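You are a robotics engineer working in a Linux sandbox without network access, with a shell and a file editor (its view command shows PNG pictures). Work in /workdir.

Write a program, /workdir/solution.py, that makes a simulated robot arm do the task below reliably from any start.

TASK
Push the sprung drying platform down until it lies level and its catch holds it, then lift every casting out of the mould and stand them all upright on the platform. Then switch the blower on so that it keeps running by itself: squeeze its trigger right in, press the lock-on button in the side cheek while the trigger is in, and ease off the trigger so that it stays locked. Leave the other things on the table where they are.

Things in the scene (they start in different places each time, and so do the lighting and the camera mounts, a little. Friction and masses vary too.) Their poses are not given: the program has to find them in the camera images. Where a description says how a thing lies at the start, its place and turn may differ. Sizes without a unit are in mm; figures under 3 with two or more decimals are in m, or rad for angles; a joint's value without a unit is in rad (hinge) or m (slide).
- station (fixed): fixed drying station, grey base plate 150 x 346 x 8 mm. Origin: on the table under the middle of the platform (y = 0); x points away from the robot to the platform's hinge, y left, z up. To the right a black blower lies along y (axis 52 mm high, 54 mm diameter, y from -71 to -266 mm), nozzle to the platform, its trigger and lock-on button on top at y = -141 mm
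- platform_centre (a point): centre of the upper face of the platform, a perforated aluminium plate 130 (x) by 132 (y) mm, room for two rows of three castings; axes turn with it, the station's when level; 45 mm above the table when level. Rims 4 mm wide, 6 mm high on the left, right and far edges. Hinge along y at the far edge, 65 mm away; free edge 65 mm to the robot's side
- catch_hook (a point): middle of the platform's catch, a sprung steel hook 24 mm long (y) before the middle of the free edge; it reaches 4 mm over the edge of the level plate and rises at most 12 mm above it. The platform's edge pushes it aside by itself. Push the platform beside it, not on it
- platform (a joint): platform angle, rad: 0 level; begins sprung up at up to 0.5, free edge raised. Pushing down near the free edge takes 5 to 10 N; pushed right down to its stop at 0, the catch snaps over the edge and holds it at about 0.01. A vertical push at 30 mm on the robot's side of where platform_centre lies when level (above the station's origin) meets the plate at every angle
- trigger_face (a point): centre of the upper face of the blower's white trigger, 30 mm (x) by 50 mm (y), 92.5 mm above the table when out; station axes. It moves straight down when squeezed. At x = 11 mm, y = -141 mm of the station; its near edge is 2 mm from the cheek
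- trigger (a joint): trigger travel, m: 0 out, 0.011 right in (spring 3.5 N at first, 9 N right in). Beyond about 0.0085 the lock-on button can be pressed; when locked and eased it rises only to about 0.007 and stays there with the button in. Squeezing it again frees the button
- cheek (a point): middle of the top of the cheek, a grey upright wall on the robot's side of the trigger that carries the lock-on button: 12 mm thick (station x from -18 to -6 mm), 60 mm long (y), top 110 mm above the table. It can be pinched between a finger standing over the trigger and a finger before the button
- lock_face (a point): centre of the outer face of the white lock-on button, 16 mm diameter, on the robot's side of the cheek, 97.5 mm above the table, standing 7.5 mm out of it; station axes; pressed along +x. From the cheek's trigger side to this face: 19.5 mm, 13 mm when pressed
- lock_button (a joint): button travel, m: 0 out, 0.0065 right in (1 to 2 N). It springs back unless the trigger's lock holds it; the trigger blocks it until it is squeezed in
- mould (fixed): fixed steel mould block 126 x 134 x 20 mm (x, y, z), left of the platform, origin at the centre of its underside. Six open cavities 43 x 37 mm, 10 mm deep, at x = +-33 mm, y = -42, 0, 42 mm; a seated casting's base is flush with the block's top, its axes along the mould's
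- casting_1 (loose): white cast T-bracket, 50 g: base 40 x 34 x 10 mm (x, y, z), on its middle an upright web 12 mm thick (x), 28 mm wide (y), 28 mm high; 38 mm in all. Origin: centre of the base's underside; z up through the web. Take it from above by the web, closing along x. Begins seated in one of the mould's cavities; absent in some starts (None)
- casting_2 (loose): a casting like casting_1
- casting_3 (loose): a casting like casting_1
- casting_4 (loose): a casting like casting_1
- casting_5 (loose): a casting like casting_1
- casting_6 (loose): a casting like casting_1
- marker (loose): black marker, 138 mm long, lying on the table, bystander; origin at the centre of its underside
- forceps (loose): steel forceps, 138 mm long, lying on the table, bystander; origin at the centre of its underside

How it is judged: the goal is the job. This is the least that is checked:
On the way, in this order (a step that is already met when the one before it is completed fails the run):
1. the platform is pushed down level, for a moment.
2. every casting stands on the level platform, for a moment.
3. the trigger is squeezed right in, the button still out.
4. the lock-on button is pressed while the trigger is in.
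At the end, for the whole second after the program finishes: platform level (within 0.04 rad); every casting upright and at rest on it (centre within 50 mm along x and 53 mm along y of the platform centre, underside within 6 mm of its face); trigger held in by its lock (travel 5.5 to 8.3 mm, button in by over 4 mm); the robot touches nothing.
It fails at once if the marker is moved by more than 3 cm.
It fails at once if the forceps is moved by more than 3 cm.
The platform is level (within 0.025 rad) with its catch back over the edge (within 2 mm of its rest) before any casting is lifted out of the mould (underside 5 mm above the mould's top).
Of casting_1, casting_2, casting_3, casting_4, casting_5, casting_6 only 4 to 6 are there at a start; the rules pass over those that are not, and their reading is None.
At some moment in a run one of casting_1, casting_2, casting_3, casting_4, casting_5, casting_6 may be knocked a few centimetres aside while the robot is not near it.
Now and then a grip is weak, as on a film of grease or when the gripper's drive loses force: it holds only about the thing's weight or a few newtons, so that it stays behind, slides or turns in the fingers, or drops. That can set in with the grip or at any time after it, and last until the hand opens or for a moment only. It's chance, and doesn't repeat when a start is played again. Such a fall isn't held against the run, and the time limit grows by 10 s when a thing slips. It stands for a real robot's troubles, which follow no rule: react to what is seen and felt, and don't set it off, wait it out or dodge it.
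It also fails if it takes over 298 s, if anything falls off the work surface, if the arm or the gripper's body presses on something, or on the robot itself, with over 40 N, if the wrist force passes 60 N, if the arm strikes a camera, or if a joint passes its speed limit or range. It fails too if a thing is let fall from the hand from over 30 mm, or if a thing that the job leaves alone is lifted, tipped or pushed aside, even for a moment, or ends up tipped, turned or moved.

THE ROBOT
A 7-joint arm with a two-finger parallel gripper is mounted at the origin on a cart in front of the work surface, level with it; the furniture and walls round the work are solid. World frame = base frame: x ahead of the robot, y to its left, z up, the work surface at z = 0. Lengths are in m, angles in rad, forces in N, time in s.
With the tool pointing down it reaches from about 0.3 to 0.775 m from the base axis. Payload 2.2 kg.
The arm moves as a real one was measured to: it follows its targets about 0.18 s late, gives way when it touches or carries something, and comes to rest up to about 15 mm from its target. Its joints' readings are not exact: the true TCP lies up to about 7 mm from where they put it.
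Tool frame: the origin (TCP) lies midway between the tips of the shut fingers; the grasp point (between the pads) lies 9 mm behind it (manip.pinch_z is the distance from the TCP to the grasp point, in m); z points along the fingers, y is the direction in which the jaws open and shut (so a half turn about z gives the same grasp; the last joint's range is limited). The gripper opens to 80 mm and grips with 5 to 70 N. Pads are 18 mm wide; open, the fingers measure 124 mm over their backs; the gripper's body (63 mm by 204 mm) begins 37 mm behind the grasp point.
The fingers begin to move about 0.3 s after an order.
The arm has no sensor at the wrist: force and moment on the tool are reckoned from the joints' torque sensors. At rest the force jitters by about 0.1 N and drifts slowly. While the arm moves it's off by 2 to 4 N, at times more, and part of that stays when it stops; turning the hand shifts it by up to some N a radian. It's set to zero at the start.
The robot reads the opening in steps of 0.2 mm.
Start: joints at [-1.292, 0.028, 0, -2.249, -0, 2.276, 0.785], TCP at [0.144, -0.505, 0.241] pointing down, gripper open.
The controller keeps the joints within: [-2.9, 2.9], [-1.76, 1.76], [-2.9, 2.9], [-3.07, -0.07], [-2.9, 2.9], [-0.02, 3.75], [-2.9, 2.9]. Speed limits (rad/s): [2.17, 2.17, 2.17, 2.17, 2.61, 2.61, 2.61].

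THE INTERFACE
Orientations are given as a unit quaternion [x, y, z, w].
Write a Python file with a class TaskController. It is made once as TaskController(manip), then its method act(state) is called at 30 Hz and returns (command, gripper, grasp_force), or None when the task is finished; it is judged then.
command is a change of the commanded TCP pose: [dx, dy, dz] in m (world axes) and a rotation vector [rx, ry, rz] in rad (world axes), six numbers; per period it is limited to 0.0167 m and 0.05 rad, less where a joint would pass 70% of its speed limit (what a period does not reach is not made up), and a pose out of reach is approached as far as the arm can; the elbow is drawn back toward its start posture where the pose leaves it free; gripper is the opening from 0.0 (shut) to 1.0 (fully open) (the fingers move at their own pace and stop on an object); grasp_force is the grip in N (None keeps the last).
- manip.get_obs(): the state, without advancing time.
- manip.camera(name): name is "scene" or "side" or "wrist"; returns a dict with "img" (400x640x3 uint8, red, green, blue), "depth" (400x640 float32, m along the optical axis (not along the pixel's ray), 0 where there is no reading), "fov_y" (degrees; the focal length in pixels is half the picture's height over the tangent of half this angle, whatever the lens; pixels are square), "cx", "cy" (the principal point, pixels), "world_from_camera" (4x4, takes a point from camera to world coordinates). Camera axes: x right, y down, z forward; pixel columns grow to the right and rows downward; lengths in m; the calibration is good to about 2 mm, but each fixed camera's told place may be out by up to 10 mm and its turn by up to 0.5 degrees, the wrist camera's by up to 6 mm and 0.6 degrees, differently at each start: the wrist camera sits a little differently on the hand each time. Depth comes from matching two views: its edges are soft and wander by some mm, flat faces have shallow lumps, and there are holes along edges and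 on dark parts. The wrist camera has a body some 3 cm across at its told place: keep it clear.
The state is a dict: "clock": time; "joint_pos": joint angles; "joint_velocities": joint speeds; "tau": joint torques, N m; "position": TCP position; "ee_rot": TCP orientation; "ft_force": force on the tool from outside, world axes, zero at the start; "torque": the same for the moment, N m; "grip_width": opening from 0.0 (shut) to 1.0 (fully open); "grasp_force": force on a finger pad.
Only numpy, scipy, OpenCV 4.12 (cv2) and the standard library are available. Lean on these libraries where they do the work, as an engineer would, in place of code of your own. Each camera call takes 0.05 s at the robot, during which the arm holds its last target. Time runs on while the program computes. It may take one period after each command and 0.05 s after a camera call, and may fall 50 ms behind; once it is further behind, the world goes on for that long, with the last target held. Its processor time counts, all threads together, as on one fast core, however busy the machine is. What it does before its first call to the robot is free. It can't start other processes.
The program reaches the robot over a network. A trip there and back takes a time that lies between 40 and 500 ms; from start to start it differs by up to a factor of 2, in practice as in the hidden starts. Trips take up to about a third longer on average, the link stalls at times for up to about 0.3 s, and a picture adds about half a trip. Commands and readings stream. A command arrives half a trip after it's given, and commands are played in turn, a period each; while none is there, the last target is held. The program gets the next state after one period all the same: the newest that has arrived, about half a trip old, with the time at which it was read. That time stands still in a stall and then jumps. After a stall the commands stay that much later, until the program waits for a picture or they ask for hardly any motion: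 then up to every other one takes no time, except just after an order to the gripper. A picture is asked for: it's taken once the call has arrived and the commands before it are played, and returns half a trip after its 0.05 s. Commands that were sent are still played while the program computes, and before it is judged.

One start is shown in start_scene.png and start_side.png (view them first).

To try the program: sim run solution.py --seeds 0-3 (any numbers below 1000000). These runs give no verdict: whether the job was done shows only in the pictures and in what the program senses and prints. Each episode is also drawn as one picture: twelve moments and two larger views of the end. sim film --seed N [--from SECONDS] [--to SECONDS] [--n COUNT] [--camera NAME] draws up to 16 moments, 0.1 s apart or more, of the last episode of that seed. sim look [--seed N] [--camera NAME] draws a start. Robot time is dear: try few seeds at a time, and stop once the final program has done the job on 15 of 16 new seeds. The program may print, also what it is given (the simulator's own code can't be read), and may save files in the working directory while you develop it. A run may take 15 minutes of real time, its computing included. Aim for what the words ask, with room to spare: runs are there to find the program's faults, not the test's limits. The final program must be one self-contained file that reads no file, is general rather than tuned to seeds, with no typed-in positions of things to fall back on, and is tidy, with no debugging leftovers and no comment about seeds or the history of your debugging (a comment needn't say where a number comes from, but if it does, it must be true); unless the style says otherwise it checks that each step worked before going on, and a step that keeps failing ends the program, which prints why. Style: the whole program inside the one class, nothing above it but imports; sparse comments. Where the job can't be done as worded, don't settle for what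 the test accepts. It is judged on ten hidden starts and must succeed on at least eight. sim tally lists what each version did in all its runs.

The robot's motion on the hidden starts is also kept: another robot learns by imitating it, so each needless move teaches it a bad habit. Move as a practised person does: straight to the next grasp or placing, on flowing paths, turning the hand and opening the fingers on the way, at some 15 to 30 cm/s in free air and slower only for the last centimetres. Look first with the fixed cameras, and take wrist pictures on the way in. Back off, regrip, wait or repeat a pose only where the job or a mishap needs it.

View /workdir/start_scene.png

View /workdir/start_side.png

```bash
cd /workdir; ls -la; sim --help; sim run --help; sim film --help; sim look --help; nproc; python3 -c "import matplotlib; print(matplotlib.__version__)"
```

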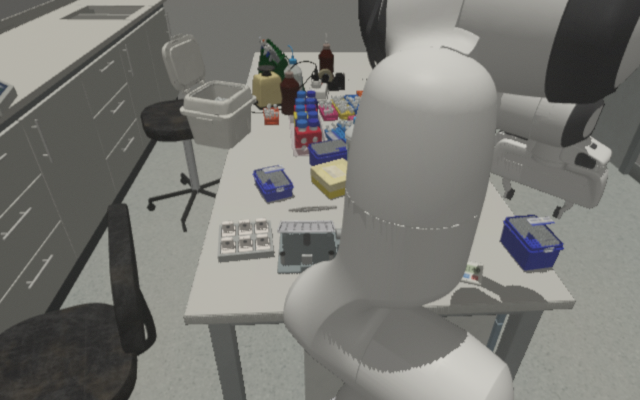

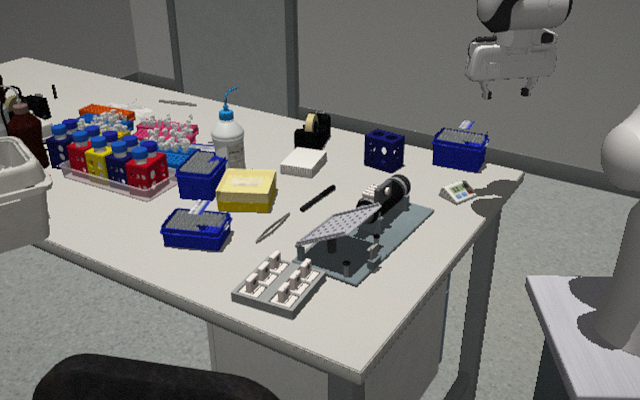

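```text
total 748
drwxr-xr-x  3 agent agent   4096 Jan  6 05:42 .
drwxr-xr-x 23 root  root    4096 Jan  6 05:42 ..
drwxr-xr-x  2 agent agent   4096 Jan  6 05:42 pics
-rw-r--r--  1 agent agent 302550 Jan  1  1970 start_scene.png
-rw-r--r--  1 agent agent 446966 Jan  1  1970 start_side.png
usage: sim [-h] {run,look,film,tally} ...

positional arguments:
  {run,look,film,tally}

options:
  -h, --help            show this help message and exit
usage: sim run [-h] [--seeds SEEDS] [--film] program

positional arguments:
  program

options:
  -h, --help     show this help message and exit
  --seeds SEEDS
  --film
usage: sim film [-h] [--seed SEED] [--from START] [--to STOP] [--n N]
                [--camera CAMERA]

options:
  -h, --help       show this help message and exit
  --seed SEED
  --from START
  --to STOP
  --n N
  --camera CAMERA
usage: sim look [-h] [--seed SEED] [--camera CAMERA]

options:
  -h, --help       show this help message and exit
  --seed SEED
  --camera CAMERA
4
Traceback (most recent call last):
  File "<string>", line 1, in <module>
    import matplotlib; print(matplotlib.__version__)
    ^^^^^^^^^^^^^^^^^
ModuleNotFoundError: No module named 'matplotlib'
```

```bash
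cd /workdir; mkdir -p d; cat > cap.py <<'E'
import numpy as np, pickle, time, os
class TaskController:
    def __init__(s, m):
        s.m=m
    def act(s, st):
        d={}
        print(st, s.m.pinch_z, [a for a in dir(s.m) if not a.startswith('_')])
        for n in ['scene','side','wrist']:
            d[n]=s.m.camera(n); print(n, s.m.get_obs()['clock'], {k:v for k,v in d[n].items() if k not in('img','depth')})
        d['st']=st
        pickle.dump(d,open('d/cap_%d.pkl'%int(abs(d['side']['world_from_camera'][0,3])*1e6),'wb'))
        return None
E
time sim run cap.py --seeds 0-7 > cap.log; head -70 cap.log; grep -v '^ ' cap.log | cut -c1-150; ls -lt d pics
```

```text
seed 0: ran (1.92 s)
  peaks (forces smoothed over 0.04 s; joint_speed as a share of its limit): {'wrist_N': 0.09, 'joint_speed': 0.0}
  printed:
    {'clock': 0.0, 'joint_pos': array([-1.29210497e+00,  2.64357046e-02,  1.18644041e-04, -2.24804169e+00,
            3.23439900e-08,  2.27614471e+00,  7.85409339e-01]), 'joint_velocities': array([-0.00184052, -0.00069961, -0.0015742 , -0.00101499,  0.00047949,
            0.00333554,  0.00035203]), 'tau': array([-2.24430494e-02, -2.88770265e+01,  3.38860649e-02,  2.06873614e+01,
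            4.75190361e-01,  2.21088260e+00,  2.20731687e-01]), 'position': array([ 0.1445844 , -0.50506849,  0.2421003 ]), 'ee_rot': array([ 7.98498277e-01, -6.01996517e-01,  6.66634924e-04,  5.00591254e-04]), 'ft_force': array([0., 0., 0.]), 'torque': array([-0.00156379, -0.00101152, -0.00235219]), 'grasp_force': 0.0, 'grip_width': 1.0002484472049689} 0.0088 ['MotionError', 'camera', 'get_obs', 'pinch_z']
    scene 0.15 {'fov_y': 49.441126904973736, 'cx': 329.7011909237514, 'cy': 204.9419188159954, 'world_from_camera': array([[-0.58310474, -0.46773395,  0.66423927, -0.20945836],
           [-0.81203443,  0.35999473, -0.45935159,  0.20759224],
           [-0.0242683 , -0.80723525, -0.58973071,  0.71842873],
           [ 0.        ,  0.        ,  0.        ,  1.        ]])}
    side 0.375 {'fov_y': 33.73588628703372, 'cx': 326.23933881135986, 'cy': 195.02893730647355, 'world_from_camera': array([[-9.99799182e-01, -3.09050876e-04,  2.00374869e-02,
             4.90714993e-01],
           [-1.78374136e-02,  4.69442497e-01, -8.82782855e-01,
             8.96877474e-01],
           [-9.13362309e-03, -8.82962993e-01, -4.69353737e-01,
             7.12115018e-01],
           [ 0.00000000e+00,  0.00000000e+00,  0.00000000e+00,
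             1.00000000e+00]])}
    wrist 0.5833 {'fov_y': 70.83501684234223, 'cx': 318.2593651618498, 'cy': 196.28112004398116, 'world_from_camera': array([[-9.61379994e-01, -2.61773618e-01, -8.49887085e-02,
             1.46893622e-01],
           [-2.75224281e-01,  9.14034458e-01,  2.97980879e-01,
            -5.73439778e-01],
           [-3.20924701e-04,  3.09863811e-01, -9.50780898e-01,
             3.34451588e-01],
           [ 0.00000000e+00,  0.00000000e+00,  0.00000000e+00,
             1.00000000e+00]])}
seed 1: ran (1.8 s)
  peaks (forces smoothed over 0.04 s; joint_speed as a share of its limit): {'wrist_N': 0.09, 'joint_speed': 0.0}
  printed:
    {'clock': 0.0, 'joint_pos': array([-1.29209903e+00,  2.64411424e-02,  1.10369231e-04, -2.24804759e+00,
            1.70848831e-06,  2.27616041e+00,  7.85397611e-01]), 'joint_velocities': array([-1.56797611e-03, -7.44268782e-06,  1.98167163e-03,  5.97373991e-04,
            7.13444354e-04,  1.92081827e-03,  8.85995082e-04]), 'tau': array([-1.94622409e-02, -2.88548464e+01,  4.45488219e-02,  2.07137642e+01,
            4.94948065e-01,  2.21940129e+00,  2.20384407e-01]), 'position': array([ 0.14458353, -0.50506931,  0.24209626]), 'ee_rot': array([ 7.98500775e-01, -6.01993200e-01,  6.68687084e-04,  5.01482635e-04]), 'ft_force': array([0., 0., 0.]), 'torque': array([ 0.00232116, -0.00531071,  0.00157123]), 'grasp_force': 0.0, 'grip_width': 1.0002484472049689} 0.0088 ['MotionError', 'camera', 'get_obs', 'pinch_z']
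    scene 0.125 {'fov_y': 49.441126904973736, 'cx': 329.7011909237514, 'cy': 204.9419188159954, 'world_from_camera': array([[-0.54598128, -0.48753381,  0.68133341, -0.1915568 ],
           [-0.83776961,  0.32432921, -0.43926375,  0.22714547],
           [-0.0068204 , -0.81063021, -0.58551869,  0.71726703],
           [ 0.        ,  0.        ,  0.        ,  1.        ]])}
    side 0.2917 {'fov_y': 33.73588628703372, 'cx': 326.23933881135986, 'cy': 195.02893730647355, 'world_from_camera': array([[-9.99983126e-01,  4.75138879e-03,  3.34258831e-03,
             5.08408890e-01],
           [-6.32687282e-04,  4.82884790e-01, -8.75683664e-01,
             9.01453275e-01],
           [-5.77479860e-03, -8.75671002e-01, -4.82873635e-01,
             7.35798283e-01],
           [ 0.00000000e+00,  0.00000000e+00,  0.00000000e+00,
             1.00000000e+00]])}
    wrist 0.4667 {'fov_y': 70.83501684234223, 'cx': 318.2593651618498, 'cy': 196.28112004398116, 'world_from_camera': array([[-9.61379979e-01, -2.61773694e-01, -8.49886396e-02,
             1.46893280e-01],
           [-2.75224331e-01,  9.14034437e-01,  2.97980899e-01,
            -5.73439952e-01],
           [-3.21017201e-04,  3.09863812e-01, -9.50780898e-01,
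             3.34453261e-01],
           [ 0.00000000e+00,  0.00000000e+00,  0.00000000e+00,
             1.00000000e+00]])}
seed 2: ran (1.75 s)
  peaks (forces smoothed over 0.04 s; joint_speed as a share of its limit): {'wrist_N': 0.09, 'joint_speed': 0.0}
  printed:
    {'clock': 0.0, 'joint_pos': array([-1.29209105e+00,  2.64413455e-02,  1.14185426e-04, -2.24804224e+00,
           -4.74703074e-06,  2.27616517e+00,  7.85401565e-01]), 'joint_velocities': array([ 0.0011851 ,  0.00073619,  0.00108629, -0.00237374,  0.00048337,
            0.00096983,  0.00030987]), 'tau': array([-2.28431860e-02, -2.88752052e+01,  1.13989885e-02,  2.06871194e+01,
            4.81266821e-01,  2.21238793e+00,  1.96740460e-01]), 'position': array([ 0.1445897 , -0.50507086,  0.2420989 ]), 'ee_rot': array([ 7.98504392e-01, -6.01988396e-01,  6.71197569e-04,  5.06383686e-04]), 'ft_force': array([0., 0., 0.]), 'torque': array([ 0.00058458,  0.00304978, -0.00166102]), 'grasp_force': 0.0, 'grip_width': 1.0002484472049689} 0.0088 ['MotionError', 'camera', 'get_obs', 'pinch_z']
    scene 0.1167 {'fov_y': 49.441126904973736, 'cx': 329.7011909237514, 'cy': 204.9419188159954, 'world_from_camera': array([[-0.55562044, -0.4908204 ,  0.67110451, -0.21540511],
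           [-0.83143359,  0.32996559, -0.44703568,  0.21051519],
           [-0.00202716, -0.80636099, -0.59142019,  0.72305502],
           [ 0.        ,  0.        ,  0.        ,  1.        ]])}
    side 0.2667 {'fov_y': 33.73588628703372, 'cx': 326.23933881135986, 'cy': 195.02893730647355, 'world_from_camera': array([[-0.99961727,  0.01452033,  0.02354714,  0.51459457],
           [-0.01355653,  0.48485995, -0.87448673,  0.89886482],
           [-0.0241149 , -0.87447126, -0.48447754,  0.73159283],
           [ 0.        ,  0.        ,  0.        ,  1.        ]])}
    wrist 0.4167 {'fov_y': 70.83501684234223, 'cx': 318.2593651618498, 'cy': 196.28112004398116, 'world_from_camera': array([[-9.61379989e-01, -2.61773686e-01, -8.49885538e-02,
seed 0: ran (1.92 s)
seed 1: ran (1.8 s)
seed 2: ran (1.75 s)
seed 3: ran (1.76 s)
seed 4: ran (1.77 s)
seed 5: ran (2.0 s)
seed 6: ran (1.73 s)
seed 7: ran (1.73 s)
8 run
d:
total 42016
-rw-r--r-- 1 agent agent 5377776 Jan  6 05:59 cap_491535.pkl
-rw-r--r-- 1 agent agent 5377776 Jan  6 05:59 cap_517164.pkl
-rw-r--r-- 1 agent agent 5377776 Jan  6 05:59 cap_497241.pkl
-rw-r--r-- 1 agent agent 5377776 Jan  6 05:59 cap_491921.pkl
-rw-r--r-- 1 agent agent 5377776 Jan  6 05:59 cap_490714.pkl
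-rw-r--r-- 1 agent agent 5377776 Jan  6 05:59 cap_508408.pkl
-rw-r--r-- 1 agent agent 5377776 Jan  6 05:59 cap_514594.pkl
-rw-r--r-- 1 agent agent 5377776 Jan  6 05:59 cap_490239.pkl

pics:
total 0

real	0m10.831s
user	0m0.022s
sys	0m0.004s
```

```bash
cd /workdir; tail -5 cap.log; cat > u.py <<'E'
import numpy as np, cv2, pickle, glob
def cloud(c):
    d=c['depth']; f=200/np.tan(np.radians(c['fov_y'])/2)
    v,u=np.mgrid[:400,:640]
    P=np.stack([(u-c['cx'])/f*d,(v-c['cy'])/f*d,d],-1)
    T=c['world_from_camera']
    return P@T[:3,:3].T+T[:3,3], d>0
def top(c,res=0.002,x=(0.25,0.75),y=(-0.35,0.35),zmax=.12):
    P,ok=cloud(c); P=P[ok]; C=c['img'][ok]
    k=(P[:,0]>x[0])&(P[:,0]<x[1])&(P[:,1]>y[0])&(P[:,1]<y[1])&(P[:,2]<.2)&(P[:,2]>-.03)
    P=P[k];C=C[k];o=np.argsort(P[:,2]);P=P[o];C=C[o]
    H=int(round((x[1]-x[0])/res));W=int(round((y[1]-y[0])/res))
    r=((x[1]-P[:,0])/res).astype(int);q=((y[1]-P[:,1])/res).astype(int)
    a=np.zeros((H,W,3),np.uint8);b=a.copy()
    a[r,q]=C[:,::-1]
    b[r,q]=cv2.applyColorMap(np.clip((P[:,2]+.01)/(zmax+.01)*255,0,255).astype(np.uint8)[:,None],cv2.COLORMAP_TURBO)[:,0]
    return a,b
E
cat > v.py <<'E'
from u import *
fs=sorted(glob.glob('d/cap_*.pkl')); rows=[];ims=[]
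for f in fs:
    d=pickle.load(open(f,'rb'))
    rows.append(np.hstack(top(d['side'],.0025)+top(d['scene'],.0025)))
    ims.append(np.hstack([d['side']['img'],d['scene']['img']])[:,:,::-1])
cv2.imwrite('a.png',cv2.resize(np.vstack(rows),None,fx=1.3,fy=1.3,interpolation=0))
cv2.imwrite('b.png',np.vstack(ims[:4]))
cv2.imwrite('c.png',np.vstack(ims[4:]))
cv2.imwrite('w.png',d['wrist']['img'][:,:,::-1])
E
python3 v.py
```

View /workdir/a.png

View /workdir/b.png

View /workdir/w.png

```text
           [-3.20951638e-04,  3.09863680e-01, -9.50780941e-01,
             3.34455388e-01],
           [ 0.00000000e+00,  0.00000000e+00,  0.00000000e+00,
             1.00000000e+00]])}
8 run
```

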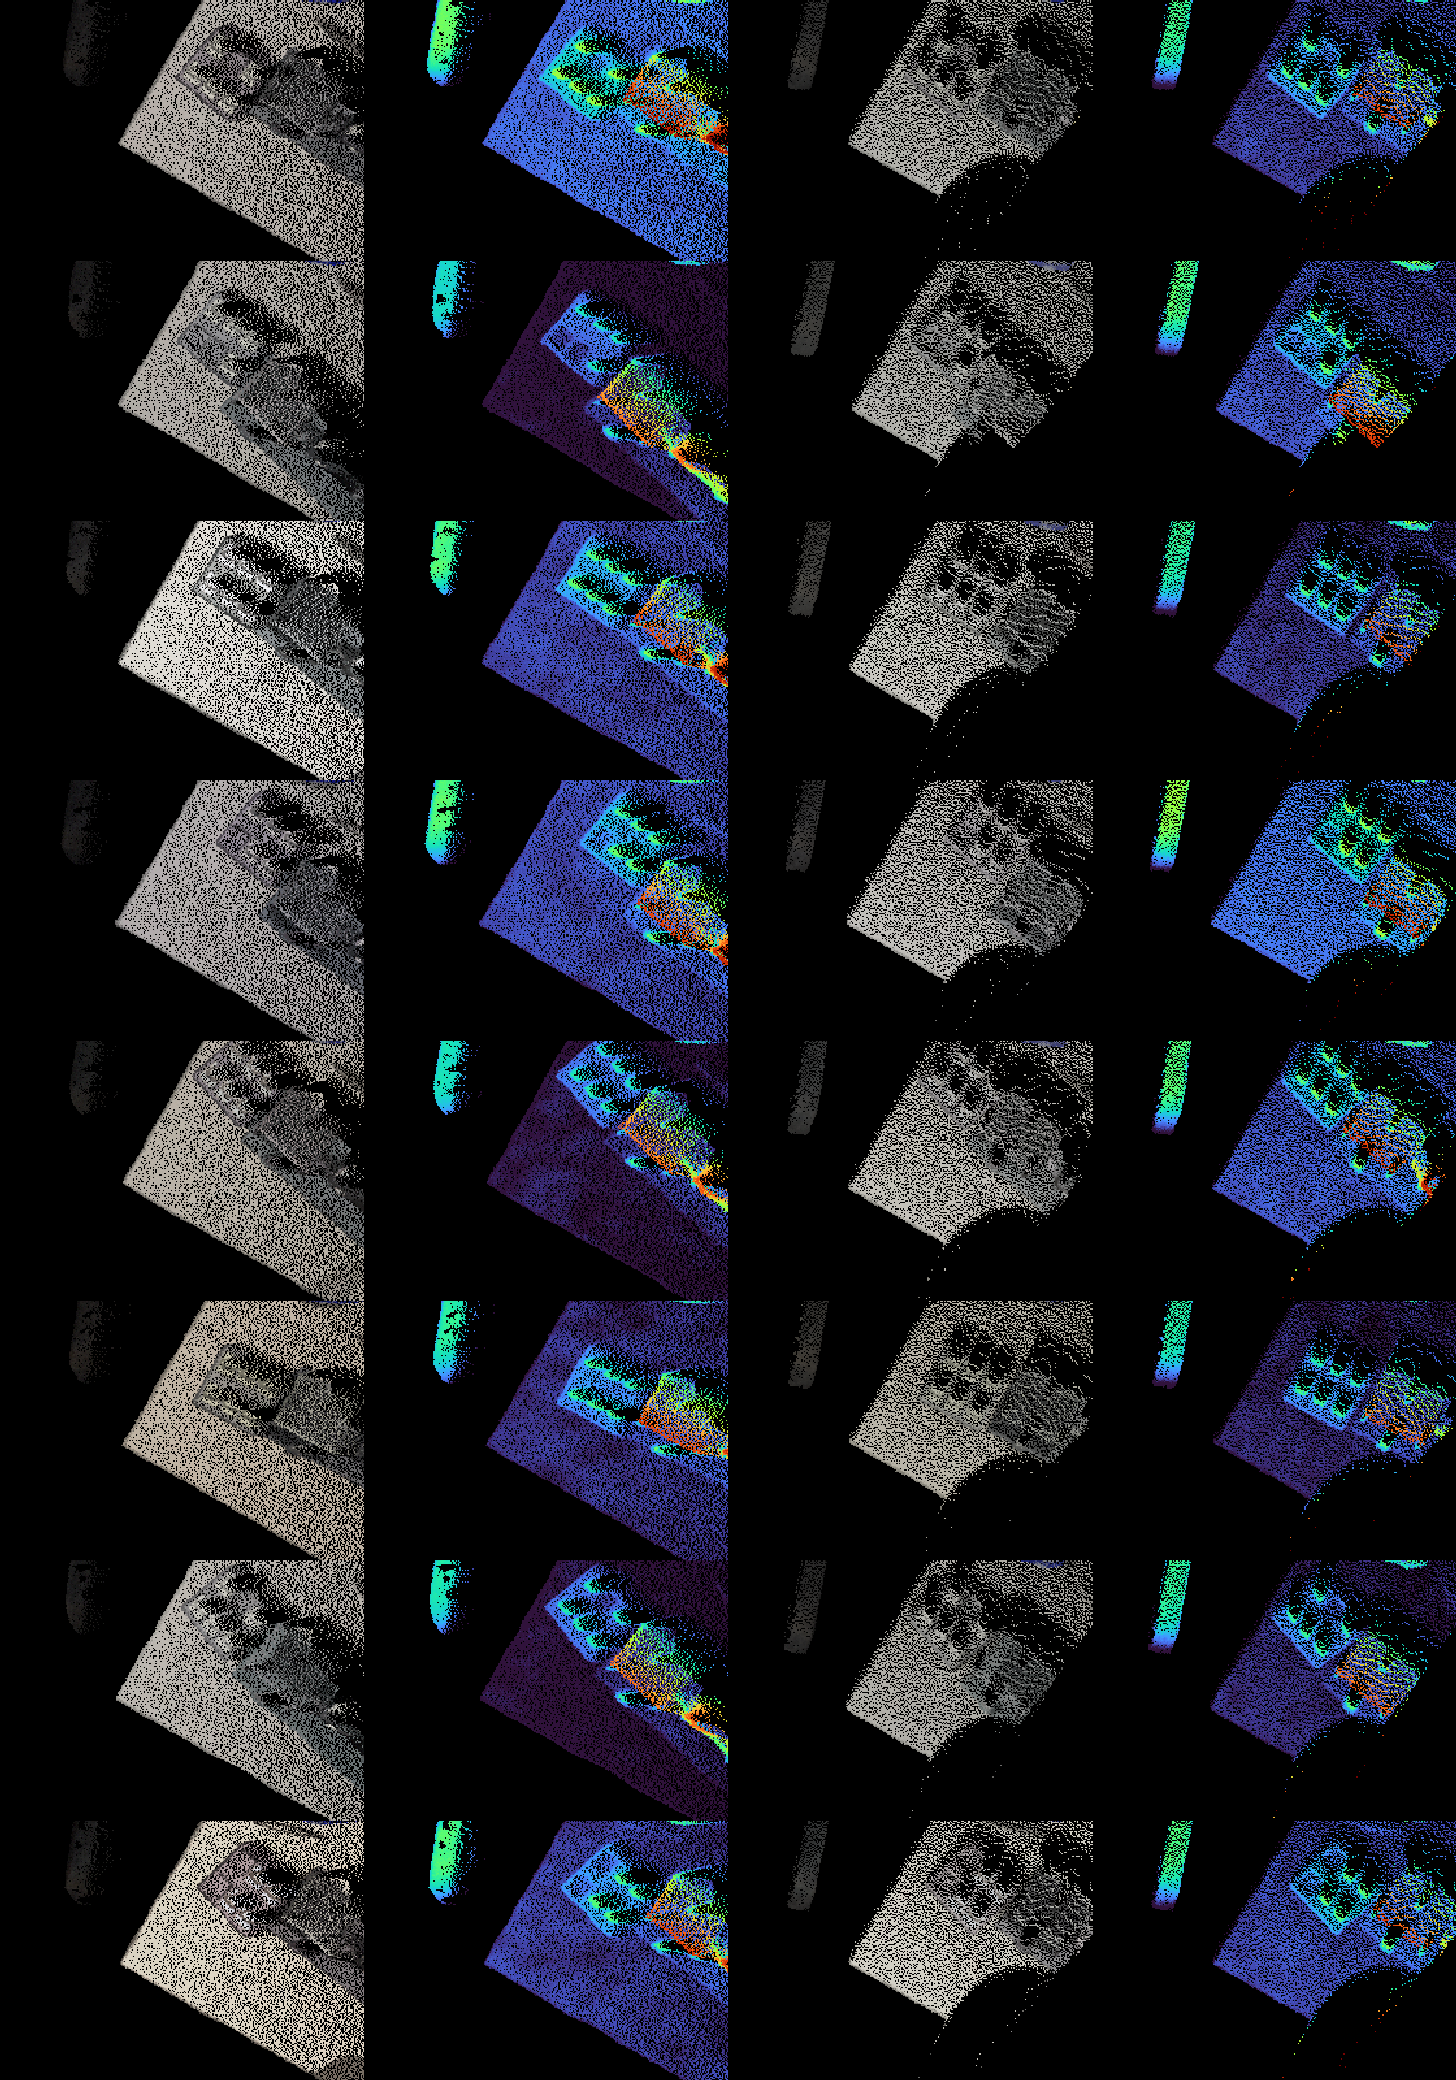

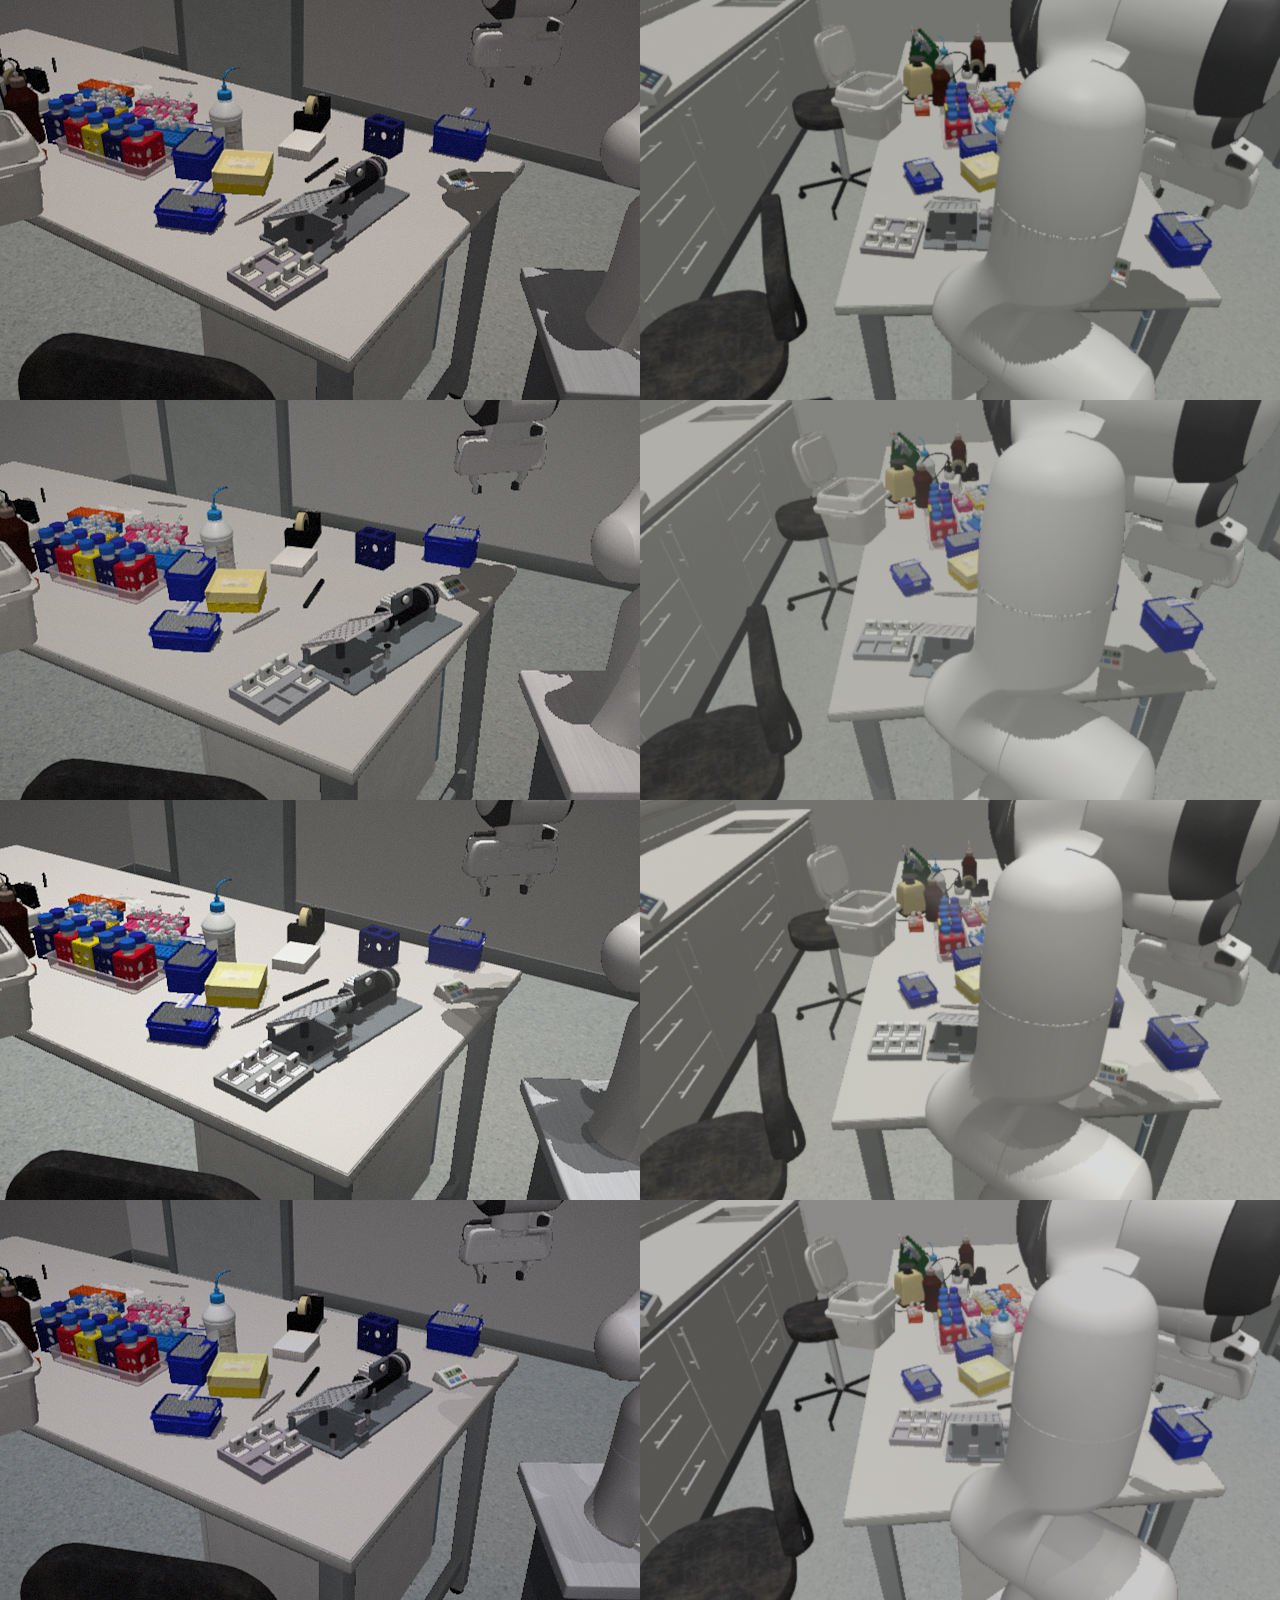

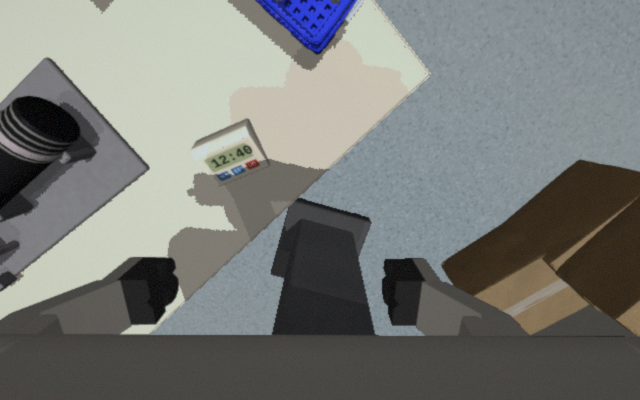

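```bash
cd /workdir; cat > co.py <<'E'
from u import *
import time
def hmap(cs,res=.005,lo=np.array([.1,-.7]),n=(160,280)):
    S=np.zeros(n);N=np.zeros(n)
    H=np.full(n,-1,np.float32)
    for c in cs:
        P,ok=cloud(c);P=P[ok]
        ij=np.floor((P[:,:2]-lo)/res).astype(int)
        k=(ij>=0).all(1)&(ij<n).all(1)&(P[:,2]>-.03)&(P[:,2]<.16)
        P=P[k];ij=ij[k]
        z=P[:,2]-np.median(P[P[:,2]<.025,2])
        np.maximum.at(H,tuple(ij.T),z)
    return H
def tmpl(yaw,res=.005,r=60):
    g=(np.mgrid[-r:r+1,-r:r+1])*res;c,s=np.cos(yaw),np.sin(yaw)
    x=c*g[0]+s*g[1];y=-s*g[0]+c*g[1]
    T=np.full(x.shape,np.nan,np.float32)
    T[(abs(x)<.1)&(y>-.29)&(y<.075)]=0
    T[(abs(x)<.075)&(y>-.271)&(y<.075)]=.008
    k=(x>-.052)&(x<.065)&(abs(y)<.066);T[k]=(.045+(.065-x)*np.tan(.42))[k]
    k=(abs(x)<.027)&(y<-.071)&(y>-.266);T[k]=.052+np.sqrt(.027**2-x[k]**2)
    T[(x>-.018)&(x<.026)&(abs(y+.141)<.03)]=.1
    return T
def find(H):
    V=(H>-.5).astype(np.float32);best=(-1e9,)
    lv=np.arange(0,.121,.02)
    L=[(V*np.clip(1-abs(H-l)/.02,0,1)).astype(np.float32) for l in lv]
    for yaw in np.radians(np.arange(-90,91,5)):
        T=tmpl(yaw)
        sc=sum(cv2.filter2D(a,-1,np.nan_to_num((1-np.minimum(abs(T-l)/.02,2))*np.where((T<.02)&(l<.01),.25,1)).astype(np.float32),borderType=0) for a,l in zip(L,lv))
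        i=np.unravel_index(sc.argmax(),sc.shape)
        if sc[i]>best[0]:best=(sc[i],np.array([.1,-.7])+(np.array(i)+.5)*.005,np.degrees(yaw))
    return best
if __name__=='__main__':
  ims=[]
  for f in sorted(glob.glob('d/cap_*.pkl')):
    d=pickle.load(open(f,'rb'));t=time.process_time()
    H=hmap([d['side'],d['scene']]);b=find(H);print(f,b,time.process_time()-t)
    im=cv2.resize(cv2.applyColorMap(np.clip((H+.01)/.13*255,0,255).astype(np.uint8),cv2.COLORMAP_TURBO),None,fx=3,fy=3,interpolation=0)
    c,s=np.cos(np.radians(b[2])),np.sin(np.radians(b[2]))
    q=np.array([[-.075,-.271],[.075,-.271],[.075,.075],[-.075,.075]])@np.array([[c,s],[-s,c]])+b[1]
    cv2.polylines(im,[((q-[.1,-.7])/.005*3)[:,::-1].astype(np.int32)],True,(255,255,255));ims.append(im[:,:480])
  cv2.imwrite('a.png',np.vstack([np.hstack(ims[:4]),np.hstack(ims[4:])]))
E
python3 co.py
```

View /workdir/a.png

```text
d/cap_490239.pkl (np.float32(375.8352), array([ 0.5675, -0.2275]), np.float64(-35.0)) 0.723789977
d/cap_490714.pkl (np.float32(469.57944), array([ 0.4775, -0.1775]), np.float64(-45.0)) 0.6975372630000001
d/cap_491535.pkl (np.float32(347.3406), array([ 0.5525, -0.2425]), np.float64(-40.0)) 0.6904624529999999
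d/cap_491921.pkl (np.float32(376.25702), array([ 0.5125, -0.2525]), np.float64(-40.0)) 0.6902747949999997
d/cap_497241.pkl (np.float32(349.2785), array([ 0.5775, -0.2175]), np.float64(-45.0)) 0.6892081340000002
d/cap_508408.pkl (np.float32(431.70514), array([ 0.5325, -0.2575]), np.float64(-29.999999999999996)) 0.6865872360000003
d/cap_514594.pkl (np.float32(344.69296), array([ 0.5325, -0.2025]), np.float64(-40.0)) 0.6909868719999999
d/cap_517164.pkl (np.float32(366.89325), array([ 0.5675, -0.2675]), np.float64(-40.0)) 0.7050581680000008
```

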